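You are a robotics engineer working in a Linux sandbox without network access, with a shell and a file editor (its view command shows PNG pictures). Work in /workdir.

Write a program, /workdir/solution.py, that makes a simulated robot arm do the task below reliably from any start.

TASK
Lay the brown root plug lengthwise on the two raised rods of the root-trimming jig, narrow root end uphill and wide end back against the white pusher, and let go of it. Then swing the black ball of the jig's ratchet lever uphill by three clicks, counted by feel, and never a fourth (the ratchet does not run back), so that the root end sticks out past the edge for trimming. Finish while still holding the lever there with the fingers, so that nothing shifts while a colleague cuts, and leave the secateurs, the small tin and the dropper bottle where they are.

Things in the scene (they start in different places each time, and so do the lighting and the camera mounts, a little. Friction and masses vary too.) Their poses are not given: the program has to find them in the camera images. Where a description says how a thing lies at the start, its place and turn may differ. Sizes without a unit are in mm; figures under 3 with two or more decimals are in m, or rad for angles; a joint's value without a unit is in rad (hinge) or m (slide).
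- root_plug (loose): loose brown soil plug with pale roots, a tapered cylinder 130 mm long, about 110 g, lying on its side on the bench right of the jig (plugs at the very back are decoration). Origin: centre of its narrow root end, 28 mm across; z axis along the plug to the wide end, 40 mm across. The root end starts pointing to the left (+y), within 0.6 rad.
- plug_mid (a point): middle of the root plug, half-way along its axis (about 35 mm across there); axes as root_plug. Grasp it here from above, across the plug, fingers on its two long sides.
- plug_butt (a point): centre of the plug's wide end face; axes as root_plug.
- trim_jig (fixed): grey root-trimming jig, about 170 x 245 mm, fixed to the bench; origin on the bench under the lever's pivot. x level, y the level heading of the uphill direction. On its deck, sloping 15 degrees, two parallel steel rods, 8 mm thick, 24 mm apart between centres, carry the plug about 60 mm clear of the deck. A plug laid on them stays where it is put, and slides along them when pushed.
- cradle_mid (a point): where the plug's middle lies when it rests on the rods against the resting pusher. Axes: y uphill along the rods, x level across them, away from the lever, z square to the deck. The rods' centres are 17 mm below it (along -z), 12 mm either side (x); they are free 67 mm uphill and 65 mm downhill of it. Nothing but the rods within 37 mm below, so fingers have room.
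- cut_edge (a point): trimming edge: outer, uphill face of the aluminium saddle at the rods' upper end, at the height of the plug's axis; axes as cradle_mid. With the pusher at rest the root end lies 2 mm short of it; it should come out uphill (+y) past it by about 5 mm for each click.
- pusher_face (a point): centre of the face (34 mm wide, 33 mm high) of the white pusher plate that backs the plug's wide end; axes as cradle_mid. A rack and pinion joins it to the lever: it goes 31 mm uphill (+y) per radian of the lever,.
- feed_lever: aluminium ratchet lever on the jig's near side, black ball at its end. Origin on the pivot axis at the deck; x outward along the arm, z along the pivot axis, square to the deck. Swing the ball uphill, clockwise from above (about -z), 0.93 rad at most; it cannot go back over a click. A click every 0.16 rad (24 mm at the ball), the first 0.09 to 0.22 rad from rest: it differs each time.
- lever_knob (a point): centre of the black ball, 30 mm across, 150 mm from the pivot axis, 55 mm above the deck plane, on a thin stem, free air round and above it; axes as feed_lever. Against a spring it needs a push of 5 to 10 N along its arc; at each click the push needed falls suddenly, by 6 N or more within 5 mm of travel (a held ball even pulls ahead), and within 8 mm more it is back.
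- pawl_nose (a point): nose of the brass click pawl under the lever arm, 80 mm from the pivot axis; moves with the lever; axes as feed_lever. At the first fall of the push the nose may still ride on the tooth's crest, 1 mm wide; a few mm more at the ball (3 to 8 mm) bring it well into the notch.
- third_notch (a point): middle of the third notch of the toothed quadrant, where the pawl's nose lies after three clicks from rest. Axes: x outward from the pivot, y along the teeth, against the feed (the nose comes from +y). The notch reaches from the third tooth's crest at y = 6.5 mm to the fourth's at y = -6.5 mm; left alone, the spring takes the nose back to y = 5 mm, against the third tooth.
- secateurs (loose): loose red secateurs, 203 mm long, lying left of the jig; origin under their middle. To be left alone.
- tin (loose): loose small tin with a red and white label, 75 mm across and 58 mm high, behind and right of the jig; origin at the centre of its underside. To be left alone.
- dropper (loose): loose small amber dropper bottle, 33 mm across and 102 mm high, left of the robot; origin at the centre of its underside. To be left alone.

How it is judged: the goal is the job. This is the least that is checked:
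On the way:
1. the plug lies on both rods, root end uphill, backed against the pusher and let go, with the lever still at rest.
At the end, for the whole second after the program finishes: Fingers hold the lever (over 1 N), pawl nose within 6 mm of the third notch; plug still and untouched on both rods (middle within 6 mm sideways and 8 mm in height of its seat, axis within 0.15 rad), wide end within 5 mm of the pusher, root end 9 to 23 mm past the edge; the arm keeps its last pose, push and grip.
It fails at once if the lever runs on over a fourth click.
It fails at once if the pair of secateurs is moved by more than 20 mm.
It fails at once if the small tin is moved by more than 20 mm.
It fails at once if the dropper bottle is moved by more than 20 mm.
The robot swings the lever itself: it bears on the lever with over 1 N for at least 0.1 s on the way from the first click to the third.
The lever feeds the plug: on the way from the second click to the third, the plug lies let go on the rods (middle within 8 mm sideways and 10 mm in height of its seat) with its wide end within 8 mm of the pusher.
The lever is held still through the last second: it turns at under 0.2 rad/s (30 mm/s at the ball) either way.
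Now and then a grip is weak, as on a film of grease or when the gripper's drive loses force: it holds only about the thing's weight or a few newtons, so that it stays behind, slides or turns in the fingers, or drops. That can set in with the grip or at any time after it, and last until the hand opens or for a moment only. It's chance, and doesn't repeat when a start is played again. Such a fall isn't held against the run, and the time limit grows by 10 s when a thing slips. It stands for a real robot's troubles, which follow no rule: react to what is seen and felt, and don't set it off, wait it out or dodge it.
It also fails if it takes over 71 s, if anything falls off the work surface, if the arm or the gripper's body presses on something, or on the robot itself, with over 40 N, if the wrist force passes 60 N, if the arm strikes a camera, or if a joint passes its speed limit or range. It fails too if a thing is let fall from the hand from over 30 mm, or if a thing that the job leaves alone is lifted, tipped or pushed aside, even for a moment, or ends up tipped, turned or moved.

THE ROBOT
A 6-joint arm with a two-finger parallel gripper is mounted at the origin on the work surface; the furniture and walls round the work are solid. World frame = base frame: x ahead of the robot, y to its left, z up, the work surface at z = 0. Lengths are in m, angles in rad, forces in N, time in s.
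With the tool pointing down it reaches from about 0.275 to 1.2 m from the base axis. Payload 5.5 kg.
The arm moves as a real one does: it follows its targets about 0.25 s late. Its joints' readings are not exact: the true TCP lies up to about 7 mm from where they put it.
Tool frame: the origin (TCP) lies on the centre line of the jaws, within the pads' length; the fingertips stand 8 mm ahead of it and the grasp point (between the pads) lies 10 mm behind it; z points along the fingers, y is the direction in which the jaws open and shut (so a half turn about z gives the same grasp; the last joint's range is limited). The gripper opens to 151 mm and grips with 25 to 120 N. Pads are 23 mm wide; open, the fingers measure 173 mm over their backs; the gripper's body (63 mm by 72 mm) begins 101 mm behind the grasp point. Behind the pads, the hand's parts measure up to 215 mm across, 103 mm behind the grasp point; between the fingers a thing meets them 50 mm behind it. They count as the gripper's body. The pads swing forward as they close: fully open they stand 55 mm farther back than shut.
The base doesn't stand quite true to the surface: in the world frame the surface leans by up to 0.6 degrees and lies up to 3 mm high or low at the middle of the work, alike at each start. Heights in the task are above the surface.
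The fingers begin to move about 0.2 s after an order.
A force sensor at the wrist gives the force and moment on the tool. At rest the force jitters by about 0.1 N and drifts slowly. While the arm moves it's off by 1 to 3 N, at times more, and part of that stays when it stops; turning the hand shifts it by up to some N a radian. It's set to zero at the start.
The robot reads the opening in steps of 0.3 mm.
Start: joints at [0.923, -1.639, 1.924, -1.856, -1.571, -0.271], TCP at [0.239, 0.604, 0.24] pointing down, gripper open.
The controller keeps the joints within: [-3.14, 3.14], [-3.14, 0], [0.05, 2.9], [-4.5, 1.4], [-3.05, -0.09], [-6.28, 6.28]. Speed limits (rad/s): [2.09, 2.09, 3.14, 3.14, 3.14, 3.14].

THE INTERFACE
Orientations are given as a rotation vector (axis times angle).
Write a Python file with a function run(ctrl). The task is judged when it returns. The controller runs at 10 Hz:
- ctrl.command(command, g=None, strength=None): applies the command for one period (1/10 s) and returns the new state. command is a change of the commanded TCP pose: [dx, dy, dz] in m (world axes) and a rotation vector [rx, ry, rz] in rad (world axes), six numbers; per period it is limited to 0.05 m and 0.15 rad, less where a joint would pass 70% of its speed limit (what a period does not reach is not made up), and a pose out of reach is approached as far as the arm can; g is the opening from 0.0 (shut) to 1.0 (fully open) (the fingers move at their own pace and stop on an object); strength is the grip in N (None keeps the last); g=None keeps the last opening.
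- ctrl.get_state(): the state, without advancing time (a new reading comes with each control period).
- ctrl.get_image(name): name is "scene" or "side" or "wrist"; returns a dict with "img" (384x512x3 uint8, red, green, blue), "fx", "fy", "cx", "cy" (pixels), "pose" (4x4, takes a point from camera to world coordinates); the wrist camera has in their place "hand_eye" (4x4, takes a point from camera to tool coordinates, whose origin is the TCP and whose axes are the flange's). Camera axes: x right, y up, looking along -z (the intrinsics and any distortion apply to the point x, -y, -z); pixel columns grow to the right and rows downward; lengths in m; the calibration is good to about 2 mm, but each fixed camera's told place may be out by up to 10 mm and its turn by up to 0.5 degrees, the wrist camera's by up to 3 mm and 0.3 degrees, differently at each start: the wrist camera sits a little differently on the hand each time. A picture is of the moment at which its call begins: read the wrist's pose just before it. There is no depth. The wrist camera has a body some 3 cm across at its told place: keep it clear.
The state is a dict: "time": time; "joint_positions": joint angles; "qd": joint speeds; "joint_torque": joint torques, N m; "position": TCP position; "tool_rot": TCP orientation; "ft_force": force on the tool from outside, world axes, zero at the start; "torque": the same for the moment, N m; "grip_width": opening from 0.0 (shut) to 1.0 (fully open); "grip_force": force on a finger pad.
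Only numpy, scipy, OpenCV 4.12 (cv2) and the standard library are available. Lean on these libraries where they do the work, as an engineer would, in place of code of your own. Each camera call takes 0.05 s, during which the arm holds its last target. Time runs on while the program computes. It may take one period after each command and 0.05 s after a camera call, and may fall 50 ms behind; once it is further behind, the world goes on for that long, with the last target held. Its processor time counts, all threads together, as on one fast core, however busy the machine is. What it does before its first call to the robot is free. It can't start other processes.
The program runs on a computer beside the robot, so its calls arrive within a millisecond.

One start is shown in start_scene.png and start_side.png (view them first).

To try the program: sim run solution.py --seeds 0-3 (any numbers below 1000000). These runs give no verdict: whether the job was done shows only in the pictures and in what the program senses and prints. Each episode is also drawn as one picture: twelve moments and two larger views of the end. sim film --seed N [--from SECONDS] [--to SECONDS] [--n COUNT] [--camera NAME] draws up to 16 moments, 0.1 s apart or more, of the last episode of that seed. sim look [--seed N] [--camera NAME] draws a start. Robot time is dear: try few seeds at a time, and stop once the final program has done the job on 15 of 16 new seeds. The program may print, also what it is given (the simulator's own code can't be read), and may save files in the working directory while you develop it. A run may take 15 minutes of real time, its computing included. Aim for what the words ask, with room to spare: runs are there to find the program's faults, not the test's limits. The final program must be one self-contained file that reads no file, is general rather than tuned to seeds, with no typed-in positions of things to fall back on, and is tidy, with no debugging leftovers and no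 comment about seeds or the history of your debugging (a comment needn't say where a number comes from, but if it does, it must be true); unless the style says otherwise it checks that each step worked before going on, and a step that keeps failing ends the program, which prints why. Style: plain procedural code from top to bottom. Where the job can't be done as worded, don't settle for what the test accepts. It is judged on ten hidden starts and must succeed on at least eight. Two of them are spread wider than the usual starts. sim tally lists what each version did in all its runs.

View /workdir/start_scene.png

View /workdir/start_side.png

```bash
cd /workdir; ls -la; sim --help; nproc; python3 -c "import cv2,scipy,numpy;print(cv2.__version__,scipy.__version__)"; python3 -c "import matplotlib; print('mpl')"
```

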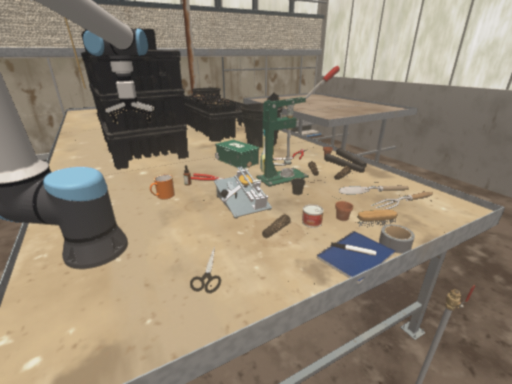

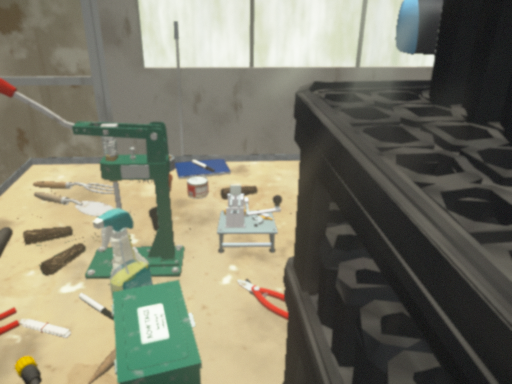

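```text
total 520
drwxr-xr-x  3 agent agent   4096 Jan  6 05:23 .
drwxr-xr-x 23 root  root    4096 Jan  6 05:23 ..
drwxr-xr-x  2 agent agent   4096 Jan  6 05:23 pics
-rw-r--r--  1 agent agent 237600 Jan  1  1970 start_scene.png
-rw-r--r--  1 agent agent 276368 Jan  1  1970 start_side.png
usage: sim [-h] {run,look,film,tally} ...

positional arguments:
  {run,look,film,tally}

options:
  -h, --help            show this help message and exit
4
4.12.0 1.16.1
Traceback (most recent call last):
  File "<string>", line 1, in <module>
    import matplotlib; print('mpl')
    ^^^^^^^^^^^^^^^^^
ModuleNotFoundError: No module named 'matplotlib'
```

```bash
cd /workdir; for c in run look film tally; do sim $c --help; done; ls pics; sim look --seed 1 --camera wrist; sim look --seed 1
```

```text
usage: sim run [-h] [--seeds SEEDS] [--film] program

positional arguments:
  program

options:
  -h, --help     show this help message and exit
  --seeds SEEDS
  --film
usage: sim look [-h] [--seed SEED] [--camera CAMERA]

options:
  -h, --help       show this help message and exit
  --seed SEED
  --camera CAMERA
usage: sim film [-h] [--seed SEED] [--from START] [--to STOP] [--n N]
                [--camera CAMERA]

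options:
  -h, --help       show this help message and exit
  --seed SEED
  --from START
  --to STOP
  --n N
  --camera CAMERA
usage: sim tally [-h] [program]

positional arguments:
  program

options:
  -h, --help  show this help message and exit
picture: /workdir/pics/look_1.png
picture: /workdir/pics/look_2.png
```

View /workdir/pics/look_1.png

View /workdir/pics/look_2.png

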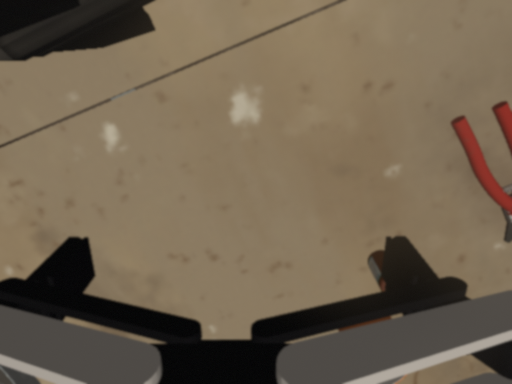

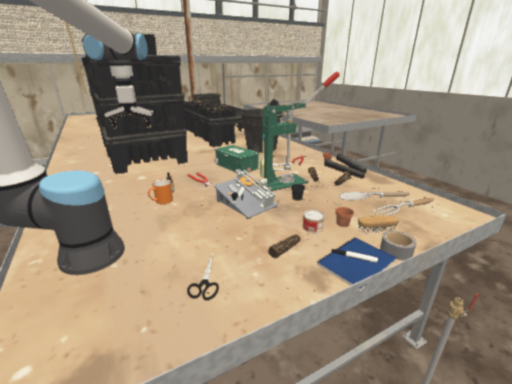

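```bash
cd /workdir; mkdir -p d; cat > p0.py <<'E'
import numpy as np, cv2, pickle,time
def run(ctrl):
    np.set_printoptions(precision=4,suppress=True)
    print(ctrl.get_state())
    for n in ("scene","side","wrist"):
        im=ctrl.get_image(n)
        print(n,{k:v for k,v in im.items() if k!='img'})
E
sim run p0.py --seeds 0
```

```text
seed 0: ran (1.45 s)
  peaks (forces smoothed over 0.04 s; joint_speed as a share of its limit): {'wrist_N': 0.03, 'joint_speed': 0.0}
  printed:
    {'time': 0.0, 'joint_positions': array([ 0.923 , -1.6387,  1.9242, -1.8563, -1.5708, -0.271 ]), 'qd': array([ 0.0005, -0.0004, -0.001 , -0.0006, -0.001 ,  0.    ]), 'joint_torque': array([ -0.2334, -40.4611, -47.0967,  -4.5391,  -0.019 ,   0.0099]), 'position': array([0.2392, 0.6044, 0.24  ]), 'tool_rot': array([ 2.5982,  1.7661, -0.    ]), 'ft_force': array([0., 0., 0.]), 'torque': array([-0.    , -0.0005,  0.0003]), 'grip_force': 0.0, 'grip_width': 0.9990716180371354}
    scene {'fx': 280.8095005059, 'fy': 280.8095005059, 'cx': 252.3762470792107, 'cy': 190.3592598499263, 'pose': array([[ 0.8816,  0.2211, -0.4169,  0.0946],
           [-0.4705,  0.3431, -0.813 , -0.9223],
           [-0.0367,  0.9129,  0.4065,  0.5615],
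           [ 0.    ,  0.    ,  0.    ,  1.    ]])}
    side {'fx': 428.84253241787786, 'fy': 428.84253241787786, 'cx': 249.37413017134844, 'cy': 193.55233202655418, 'pose': array([[-0.9985, -0.0273,  0.0474,  0.6235],
           [ 0.0545, -0.4286,  0.9019,  1.1775],
           [-0.0043,  0.9031,  0.4294,  0.6767],
           [ 0.    ,  0.    ,  0.    ,  1.    ]])}
    wrist {'fx': 370.9281979145366, 'fy': 370.9281979145366, 'cx': 258.9541100321465, 'cy': 192.71676765373698, 'hand_eye': array([[-0.0013,  0.9328,  0.3605,  0.0992],
           [ 1.    ,  0.0009,  0.0012,  0.0103],
           [ 0.0007,  0.3605, -0.9328, -0.2158],
           [ 0.    ,  0.    ,  0.    ,  1.    ]])}
1 run
```

```bash
cd /workdir; cat > p1.py <<'E'
import numpy as np, cv2, pickle,time,os
from scipy.spatial.transform import Rotation as Rot
def down(yaw,tilt=0):
    return Rot.from_euler('z',yaw)*Rot.from_euler('x',np.pi)*Rot.from_euler('y',tilt)
def run(ctrl):
    np.set_printoptions(precision=4,suppress=True)
    s=ctrl.get_state(); P=s['position'].copy(); R=Rot.from_rotvec(s['tool_rot'])
    out=[];log=[]
    def snap(n):
        s=ctrl.get_state(); im=ctrl.get_image(n); im['state']=s; im['name']=n; out.append(im)
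    def go(p,r,v=0.3,g=None):
        nonlocal P,R
        dp=np.array(p)-P; dr=(r*R.inv()).as_rotvec()
        n=int(np.ceil(max(np.linalg.norm(dp)/v*10*1.5,np.linalg.norm(dr)/0.1*1.5,2)))
        u=np.linspace(0,1,n+1); u=3*u**2-2*u**3
        for k in np.diff(u): log.append(ctrl.command(np.r_[dp*k,dr*k],g=g))
        P=np.array(p);R=r
        for i in range(7): s=ctrl.command(np.zeros(6)); log.append(s)
        print(s['time'],s['position']-P,s['ft_force'])
    snap('scene');snap('side');snap('wrist')
    h=np.pi/2
    for p,r in [((0.52,0.08,0.30),down(h)),((0.54,-0.2,0.25),down(h)),((0.54,-0.05,0.2),down(h)),((0.54,0.05,0.2),down(h)),((0.46,0.03,0.2),down(np.pi)),((0.46,0.03,0.2),down(np.pi,-0.4)),((0.50,0.1,0.2),down(h,-0.45))]:
        go(p,r); snap('wrist')
    snap('scene');snap('side')
    k=len(os.listdir('d'))
    pickle.dump((out,log),open(f'd/e{k}.pk','wb'))
E
sim run p1.py --seeds 0; ls d
cat > mont.py <<'E'
import pickle,sys,cv2,numpy as np
def mont(ims,fn,cols=3,sc=1):
    ims=[cv2.resize(i,None,fx=sc,fy=sc,interpolation=cv2.INTER_CUBIC) for i in ims]
    while len(ims)%cols: ims.append(ims[0]*0)
    cv2.imwrite(fn,np.vstack([np.hstack(ims[i:i+cols]) for i in range(0,len(ims),cols)])[...,::-1])
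if __name__=='__main__':
    out=pickle.load(open(sys.argv[1],'rb'))[0]
    mont([o['img'] for o in out],'m.png')
E
python3 mont.py d/e0.pk
```

View /workdir/m.png

```text
seed 0: ran (18.1 s)
  peaks (forces smoothed over 0.04 s; joint_speed as a share of its limit): {'wrist_N': 1.32, 'joint_speed': 0.44}
  printed:
    3.85 [-0.      0.0001  0.    ] [-0.7387  0.3001 -0.2819]
    6.1 [-0.      0.0002  0.    ] [-0.1935  0.5387 -0.1842]
    7.65 [ 0.     -0.0002  0.0001] [-0.0035 -0.0664 -0.2975]
    9.0 [ 0.     -0.0002  0.    ] [-0.4779 -0.0931 -0.0068]
    12.15 [0. 0. 0.] [-0.1919 -0.5061 -0.2981]
    13.5 [-0.  0. -0.] [-0.9928 -0.561  -0.2517]
    16.65 [-0. -0.  0.] [-0.551   0.0541 -0.2287]
seed 0 drawn, picture: /workdir/pics/film_2_0.png
1 run
e0.pk
```

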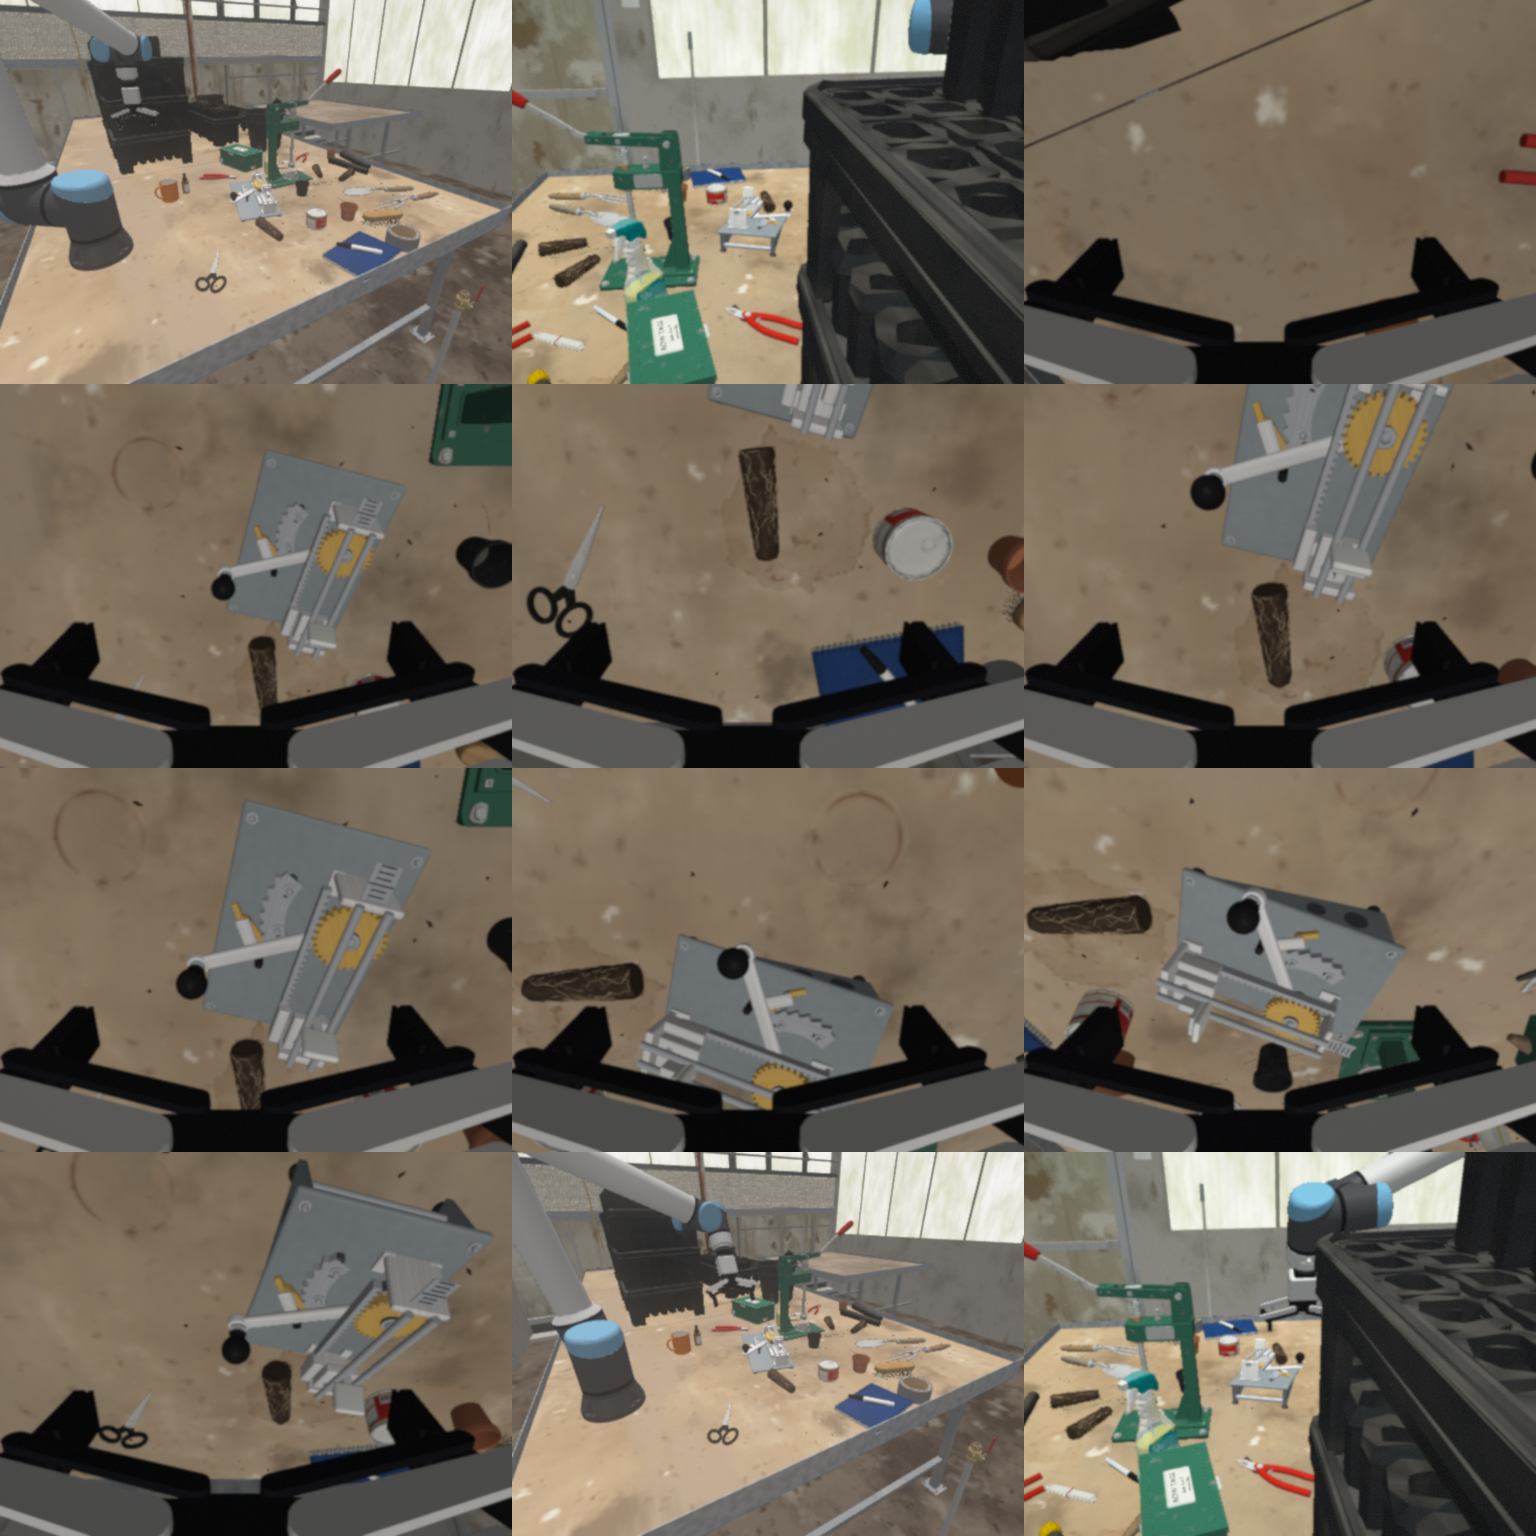

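```bash
cd /workdir; cat > z.py <<'E'
import pickle,cv2,numpy as np
from mont import mont
out=pickle.load(open('d/e0.pk','rb'))[0]
mont([out[4]['img'][40:200,170:330],out[7]['img'][130:290,0:160],out[0]['img'][150:310,190:350]],'m.png',3,3.5)
mont([out[6]['img'][20:320,160:460]],'m2.png',1,4)
mont([out[8]['img'][80:320,110:410]],'m3.png',1,4)
E
python3 z.py
```

View /workdir/m.png

View /workdir/m2.png

View /workdir/m3.png

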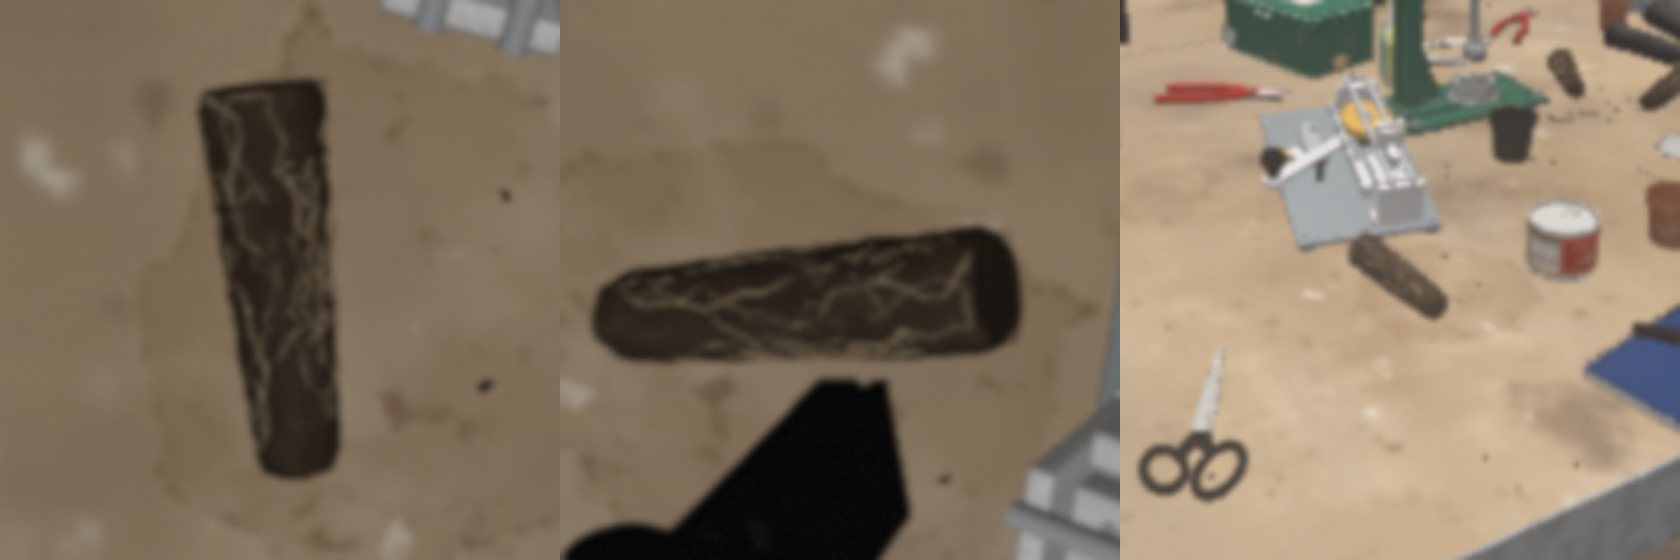

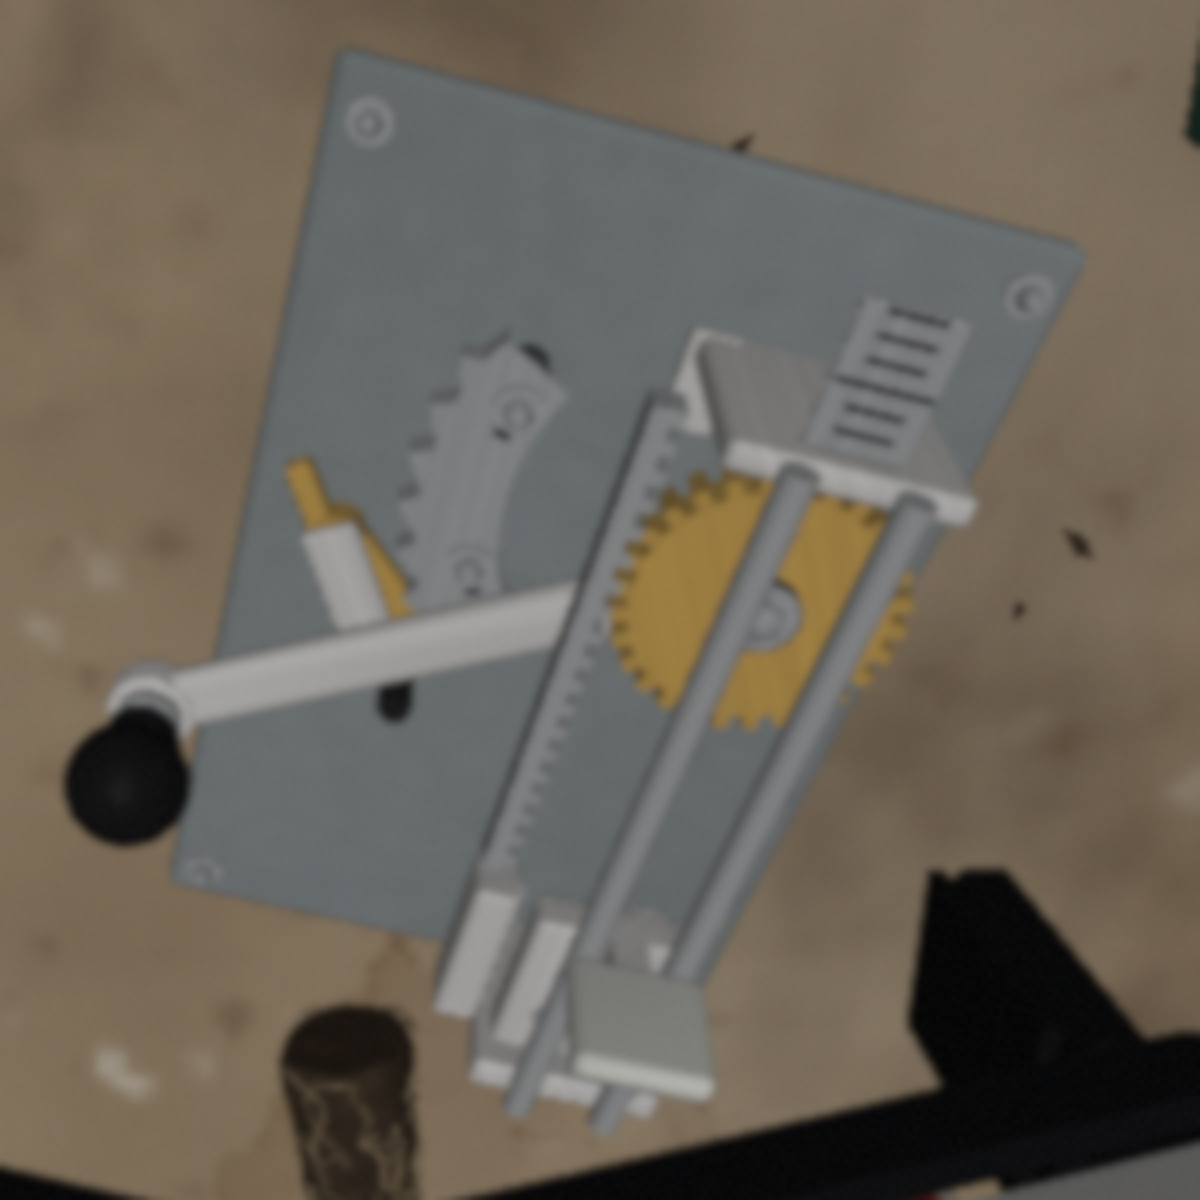

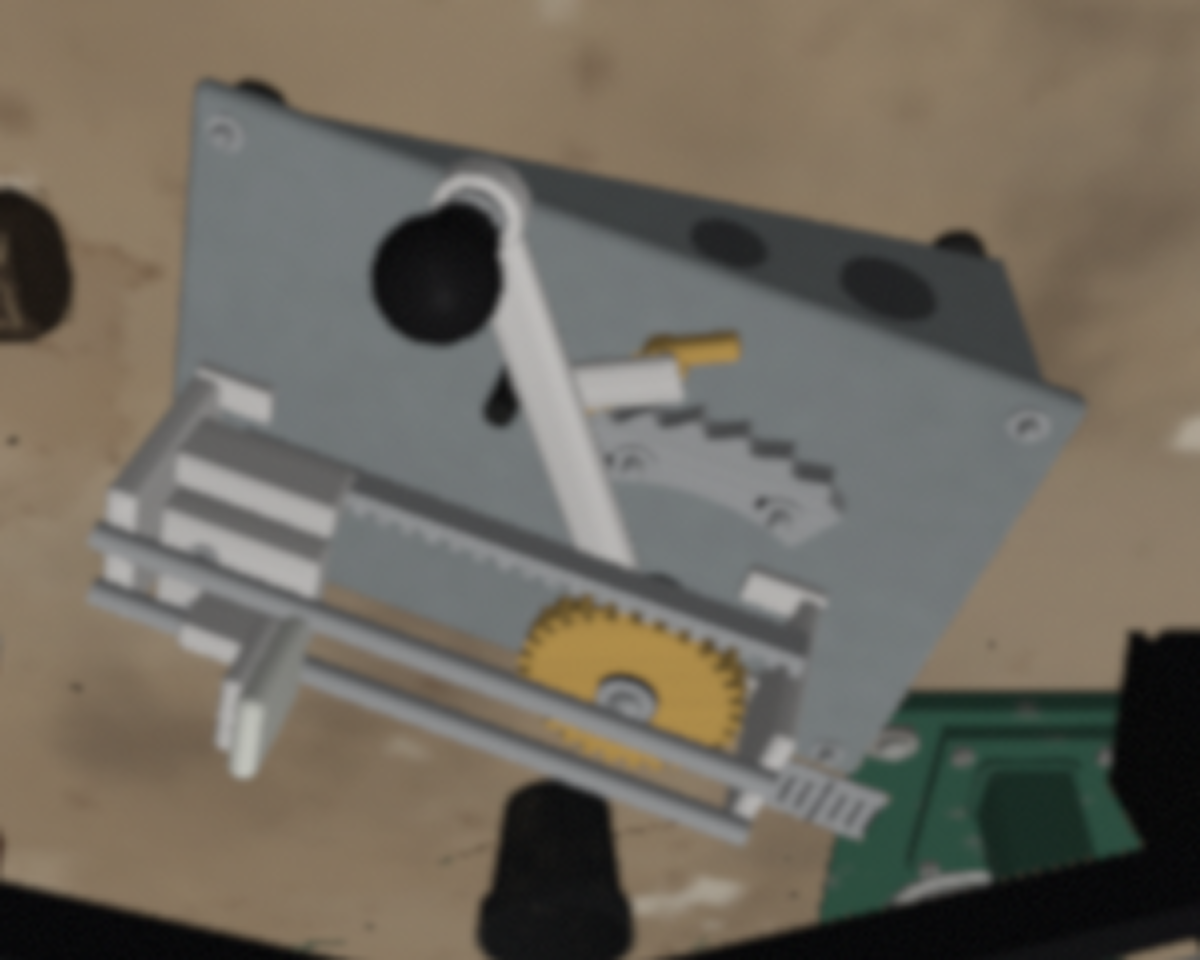

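```bash
cd /workdir; cat > z.py <<'E'
import pickle,cv2,numpy as np
from mont import mont
out=pickle.load(open('d/e0.pk','rb'))[0]
mont([out[3]['img'][50:290,190:430]],'m.png',1,5)
mont([out[9]['img'][0:280,200:500]],'m2.png',1,4)
mont([out[5]['img'][0:240,150:450]],'m3.png',1,4)
E
python3 z.py
```

View /workdir/m.png

View /workdir/m2.png

View /workdir/m3.png

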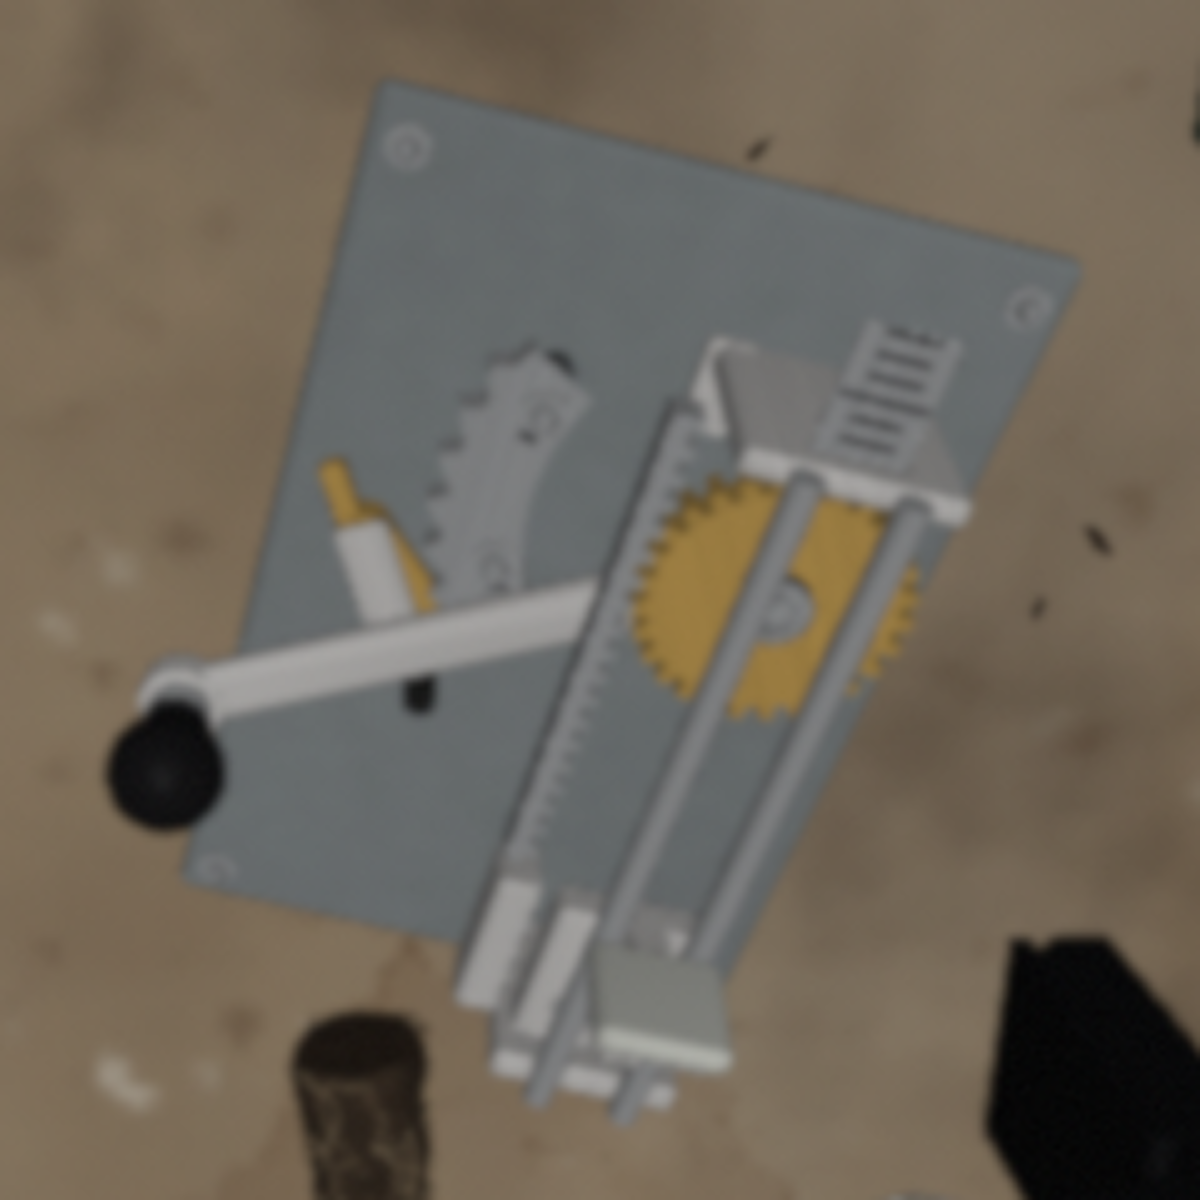

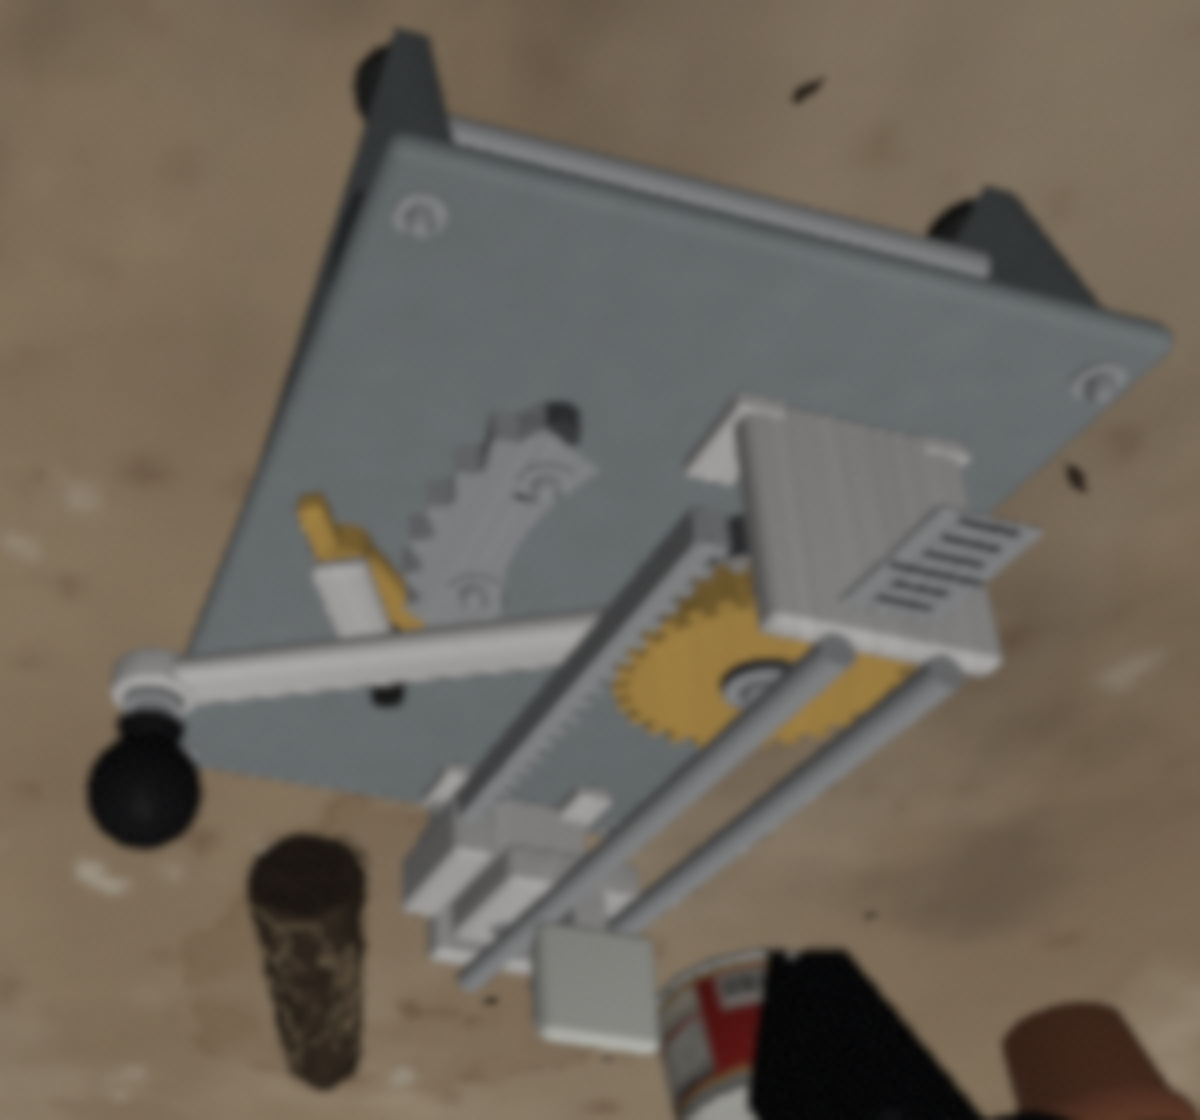

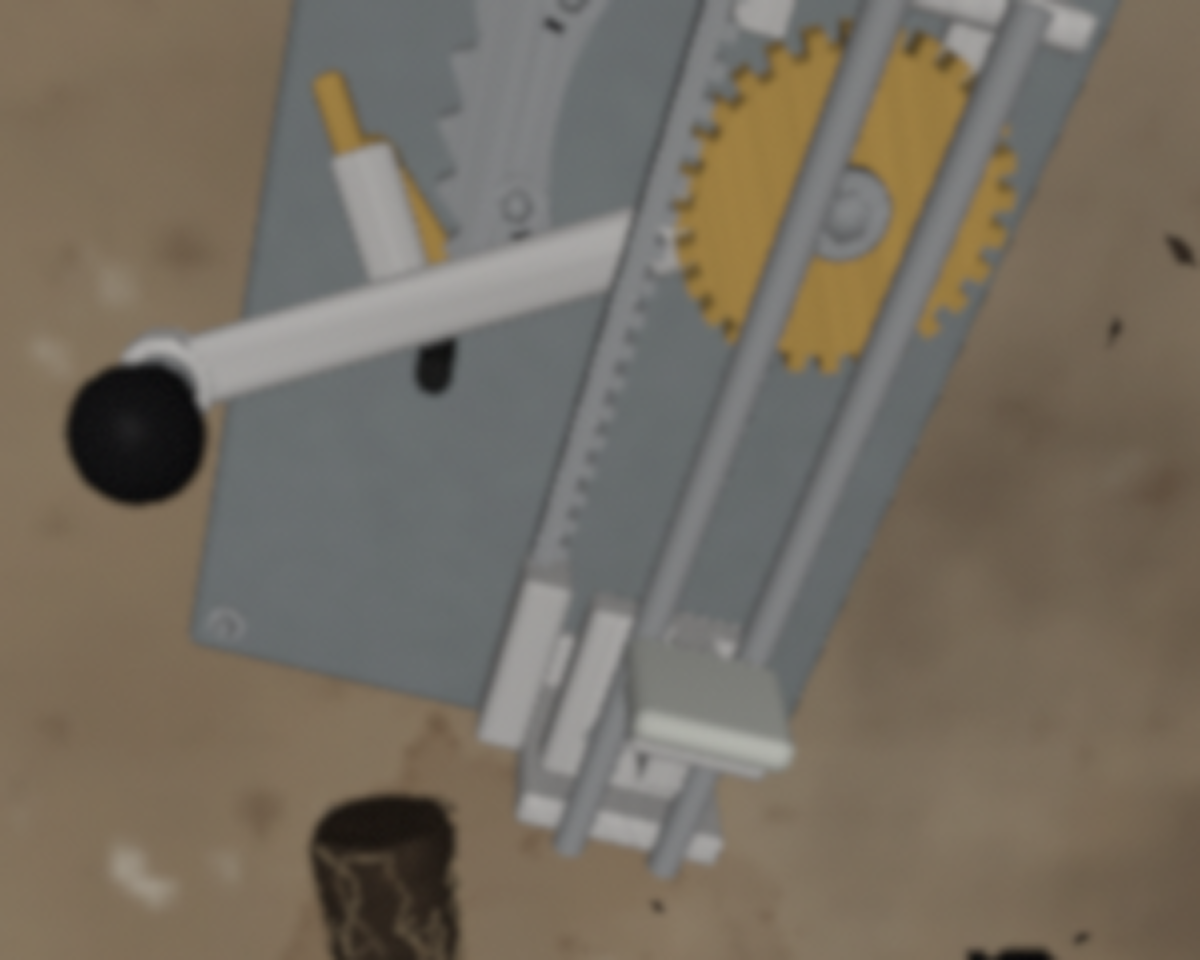

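```bash
cd /workdir; cat > tri.py <<'E'
import pickle,numpy as np
from scipy.spatial.transform import Rotation as Rot
from scipy.optimize import least_squares
np.set_printoptions(precision=1,suppress=True)
out=pickle.load(open('d/e0.pk','rb'))[0]
crop={6:(160,20,4),8:(110,80,4),3:(190,50,5),9:(200,0,4),5:(150,0,4)}
F={'ball':{6:(127,783),8:(438,275),3:(166,771),9:(144,791),5:(136,433)},
'hub':{6:(768,620),8:(626,702),3:(782,610),5:(846,213),9:(760,695)},
'UL':{6:(341,46),8:(1088,402),3:(381,76),9:(394,138)},
'UR':{6:(1087,247),3:(1084,262),9:(1174,336)},
'LL':{6:(171,880),8:(199,79),3:(181,880),5:(190,638)},
'bUL':{6:(369,122),8:(1027,425),3:(407,147),9:(420,216)},
'bUR':{6:(1028,296),8:(826,752),3:(1027,308),9:(1099,385)},
'bLL':{6:(203,874),8:(222,133),3:(217,868),5:(225,626)},
'rLt':{6:(800,474),3:(808,481),9:(838,652)},
'rRt':{6:(918,505),3:(915,508),9:(943,674),8:(748,830),5:(1032,10)},
'rLb':{6:(517,1108),8:(93,533),3:(538,1102),5:(568,848),9:(468,982)},
'rRb':{6:(603,1126),8:(92,592),3:(622,1116),5:(663,870)},
'pL':{6:(578,1053),3:(603,1028),5:(640,708),9:(541,1027),8:(258,700)},
'pR':{6:(714,1080),3:(731,1052),5:(794,744),9:(660,1040),8:(256,770)},
'sL':{6:(727,441),3:(744,450),9:(764,612)},
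'sR':{6:(975,498),3:(969,501),9:(999,652)},
}
def cam(o):
    T=np.eye(4);T[:3,:3]=Rot.from_rotvec(o['state']['tool_rot']).as_matrix();T[:3,3]=o['state']['position'];return T@o['hand_eye']
def proj(o,X,k=0):
    T=cam(o);c=(X-T[:3,3])@T[:3,:3];x=c[0]/-c[2];y=-c[1]/-c[2];f=1+k*(x*x+y*y)
    return np.array([o['cx']+o['fx']*x*f,o['cy']+o['fy']*y*f])
def res(f,X,k=0): return np.concatenate([proj(out[v],X,k)-(np.array(crop[v][:2])+(np.array(p)+.5)/crop[v][2]-.5) for v,p in F[f].items()])
for k in (-.1,-.05,-.02,0,.02,.05):
    print(k,sum(least_squares(lambda X:res(f,X,k),[.5,0,.05]).cost for f in F))
X={}
for f in F:
    r=least_squares(lambda X:res(f,X),[.5,0,.05]);X[f]=r.x;print(f,r.x*1e3,r.fun)
d=X['rLt']+X['rRt']-X['rLb']-X['rRb'];yaw=np.arctan2(-d[0],d[1]);print(yaw,np.degrees(np.arcsin(d[2]/np.linalg.norm(d))))
d=X['UL']-X['LL'];print(np.arctan2(-d[0],d[1]),np.degrees(np.arcsin(d[2]/np.linalg.norm(d))))
R=Rot.from_euler('ZX',[yaw,np.radians(15)]).as_matrix()
for f in F: print(f,(X[f]-X['hub'])@R*1e3)
E
python3 tri.py
```

```text
-0.1 68.14369020391099
-0.05 32.4398085049424
-0.02 23.71088581114364
0 22.434848866642977
0.02 24.449713152331764
0.05 33.08778047486064
ball [485.8   3.1  95.9] [-0.1 -0.7 -1.5  0.5  0.4 -0.5 -0.2  0.1 -0.2 -0.5]
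hub [630.4  46.5 105.5] [-1.2 -0.6 -1.2  0.4 -0.3  0.3  0.5 -0.3  0.6 -0.1]
UL [538.3 163.7  79.9] [-0.1 -0.7 -1.1  0.3  0.7 -0.4 -0.7  0.1]
UR [700.2 122.9  79.9] [ 0.3 -0.1  0.6 -0.3 -0.7  0.1]
LL [481.1 -63.9  19.2] [-0.4 -0.7 -1.3  0.5  0.5 -0.6 -0.3 -0.4]
bUL [544.2 149.1  81.5] [ 0.1 -0.9 -1.  -0.1  0.7 -0.8 -0.7  0.6]
bUR [687.8 113.1  82.6] [ 0.3 -0.4 -0.4  0.1  0.9 -0.5 -1.   0.2]
bLL [492.2 -58.2  26.5] [-0.2 -0.6 -0.8  0.2  0.4  0.4 -0.2 -0.7]
rLt [628.   84.9 133.5] [ 0.3  0.   0.9 -0.5 -1.   0.2]
rRt [650.9  79.3 134.1] [-0.1 -0.5  0.9 -0.6 -0.4  0.4 -2.4  0.1 -0.2 -0.9]
rLb [581.7 -98.8  84.2] [-0.1 -0.2 -0.8  0.   0.2 -0.8 -0.1 -0.3  0.2  0.5]
rRb [ 604.9 -103.9   85.5] [-0.1  0.  -0.4  0.1  0.5  0.2 -0.2 -0.5]
pL [590.1 -46.3 134.4] [-0.3 -0.3  0.1 -0.6 -0.5  0.3  0.7 -0.  -0.4  0.3]
pR [621.6 -53.2 134.4] [ 0.2 -0.6  0.7 -0.4 -0.4 -0.7 -0.4  0.3 -1.6  0.5]
sL [614.5  89.8 126.9] [-0.1  0.2  0.1 -0.3  0.1 -0. ]
sR [664.9  78.5 126.4] [-0.1 -0.1  1.  -0.3 -0.7  0.1]
-0.2462482484240165 14.504882277190278
-0.24624792476399418 14.513899982934102
ball [-129.7  -77.2   10.7]
hub [0. 0. 0.]
UL [-117.9   81.4  -48.2]
UR [ 49.1  81.3 -48.3]
LL [-117.9 -161.   -46.2]
bUL [-108.6   69.5  -43.4]
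bUR [ 39.4  69.9 -42.4]
bLL [-108.6 -151.1  -41.3]
rLt [-11.8  42.6  17.6]
rRt [11.8 42.9 18.1]
rLb [ -11.8 -153.1   19. ]
rRb [  11.9 -152.1   20.1]
pL [-16.5 -89.   53.8]
pR [ 15.7 -88.   53.5]
sL [-26.   42.4  10.8]
sR [25.6 43.5 10. ]
```

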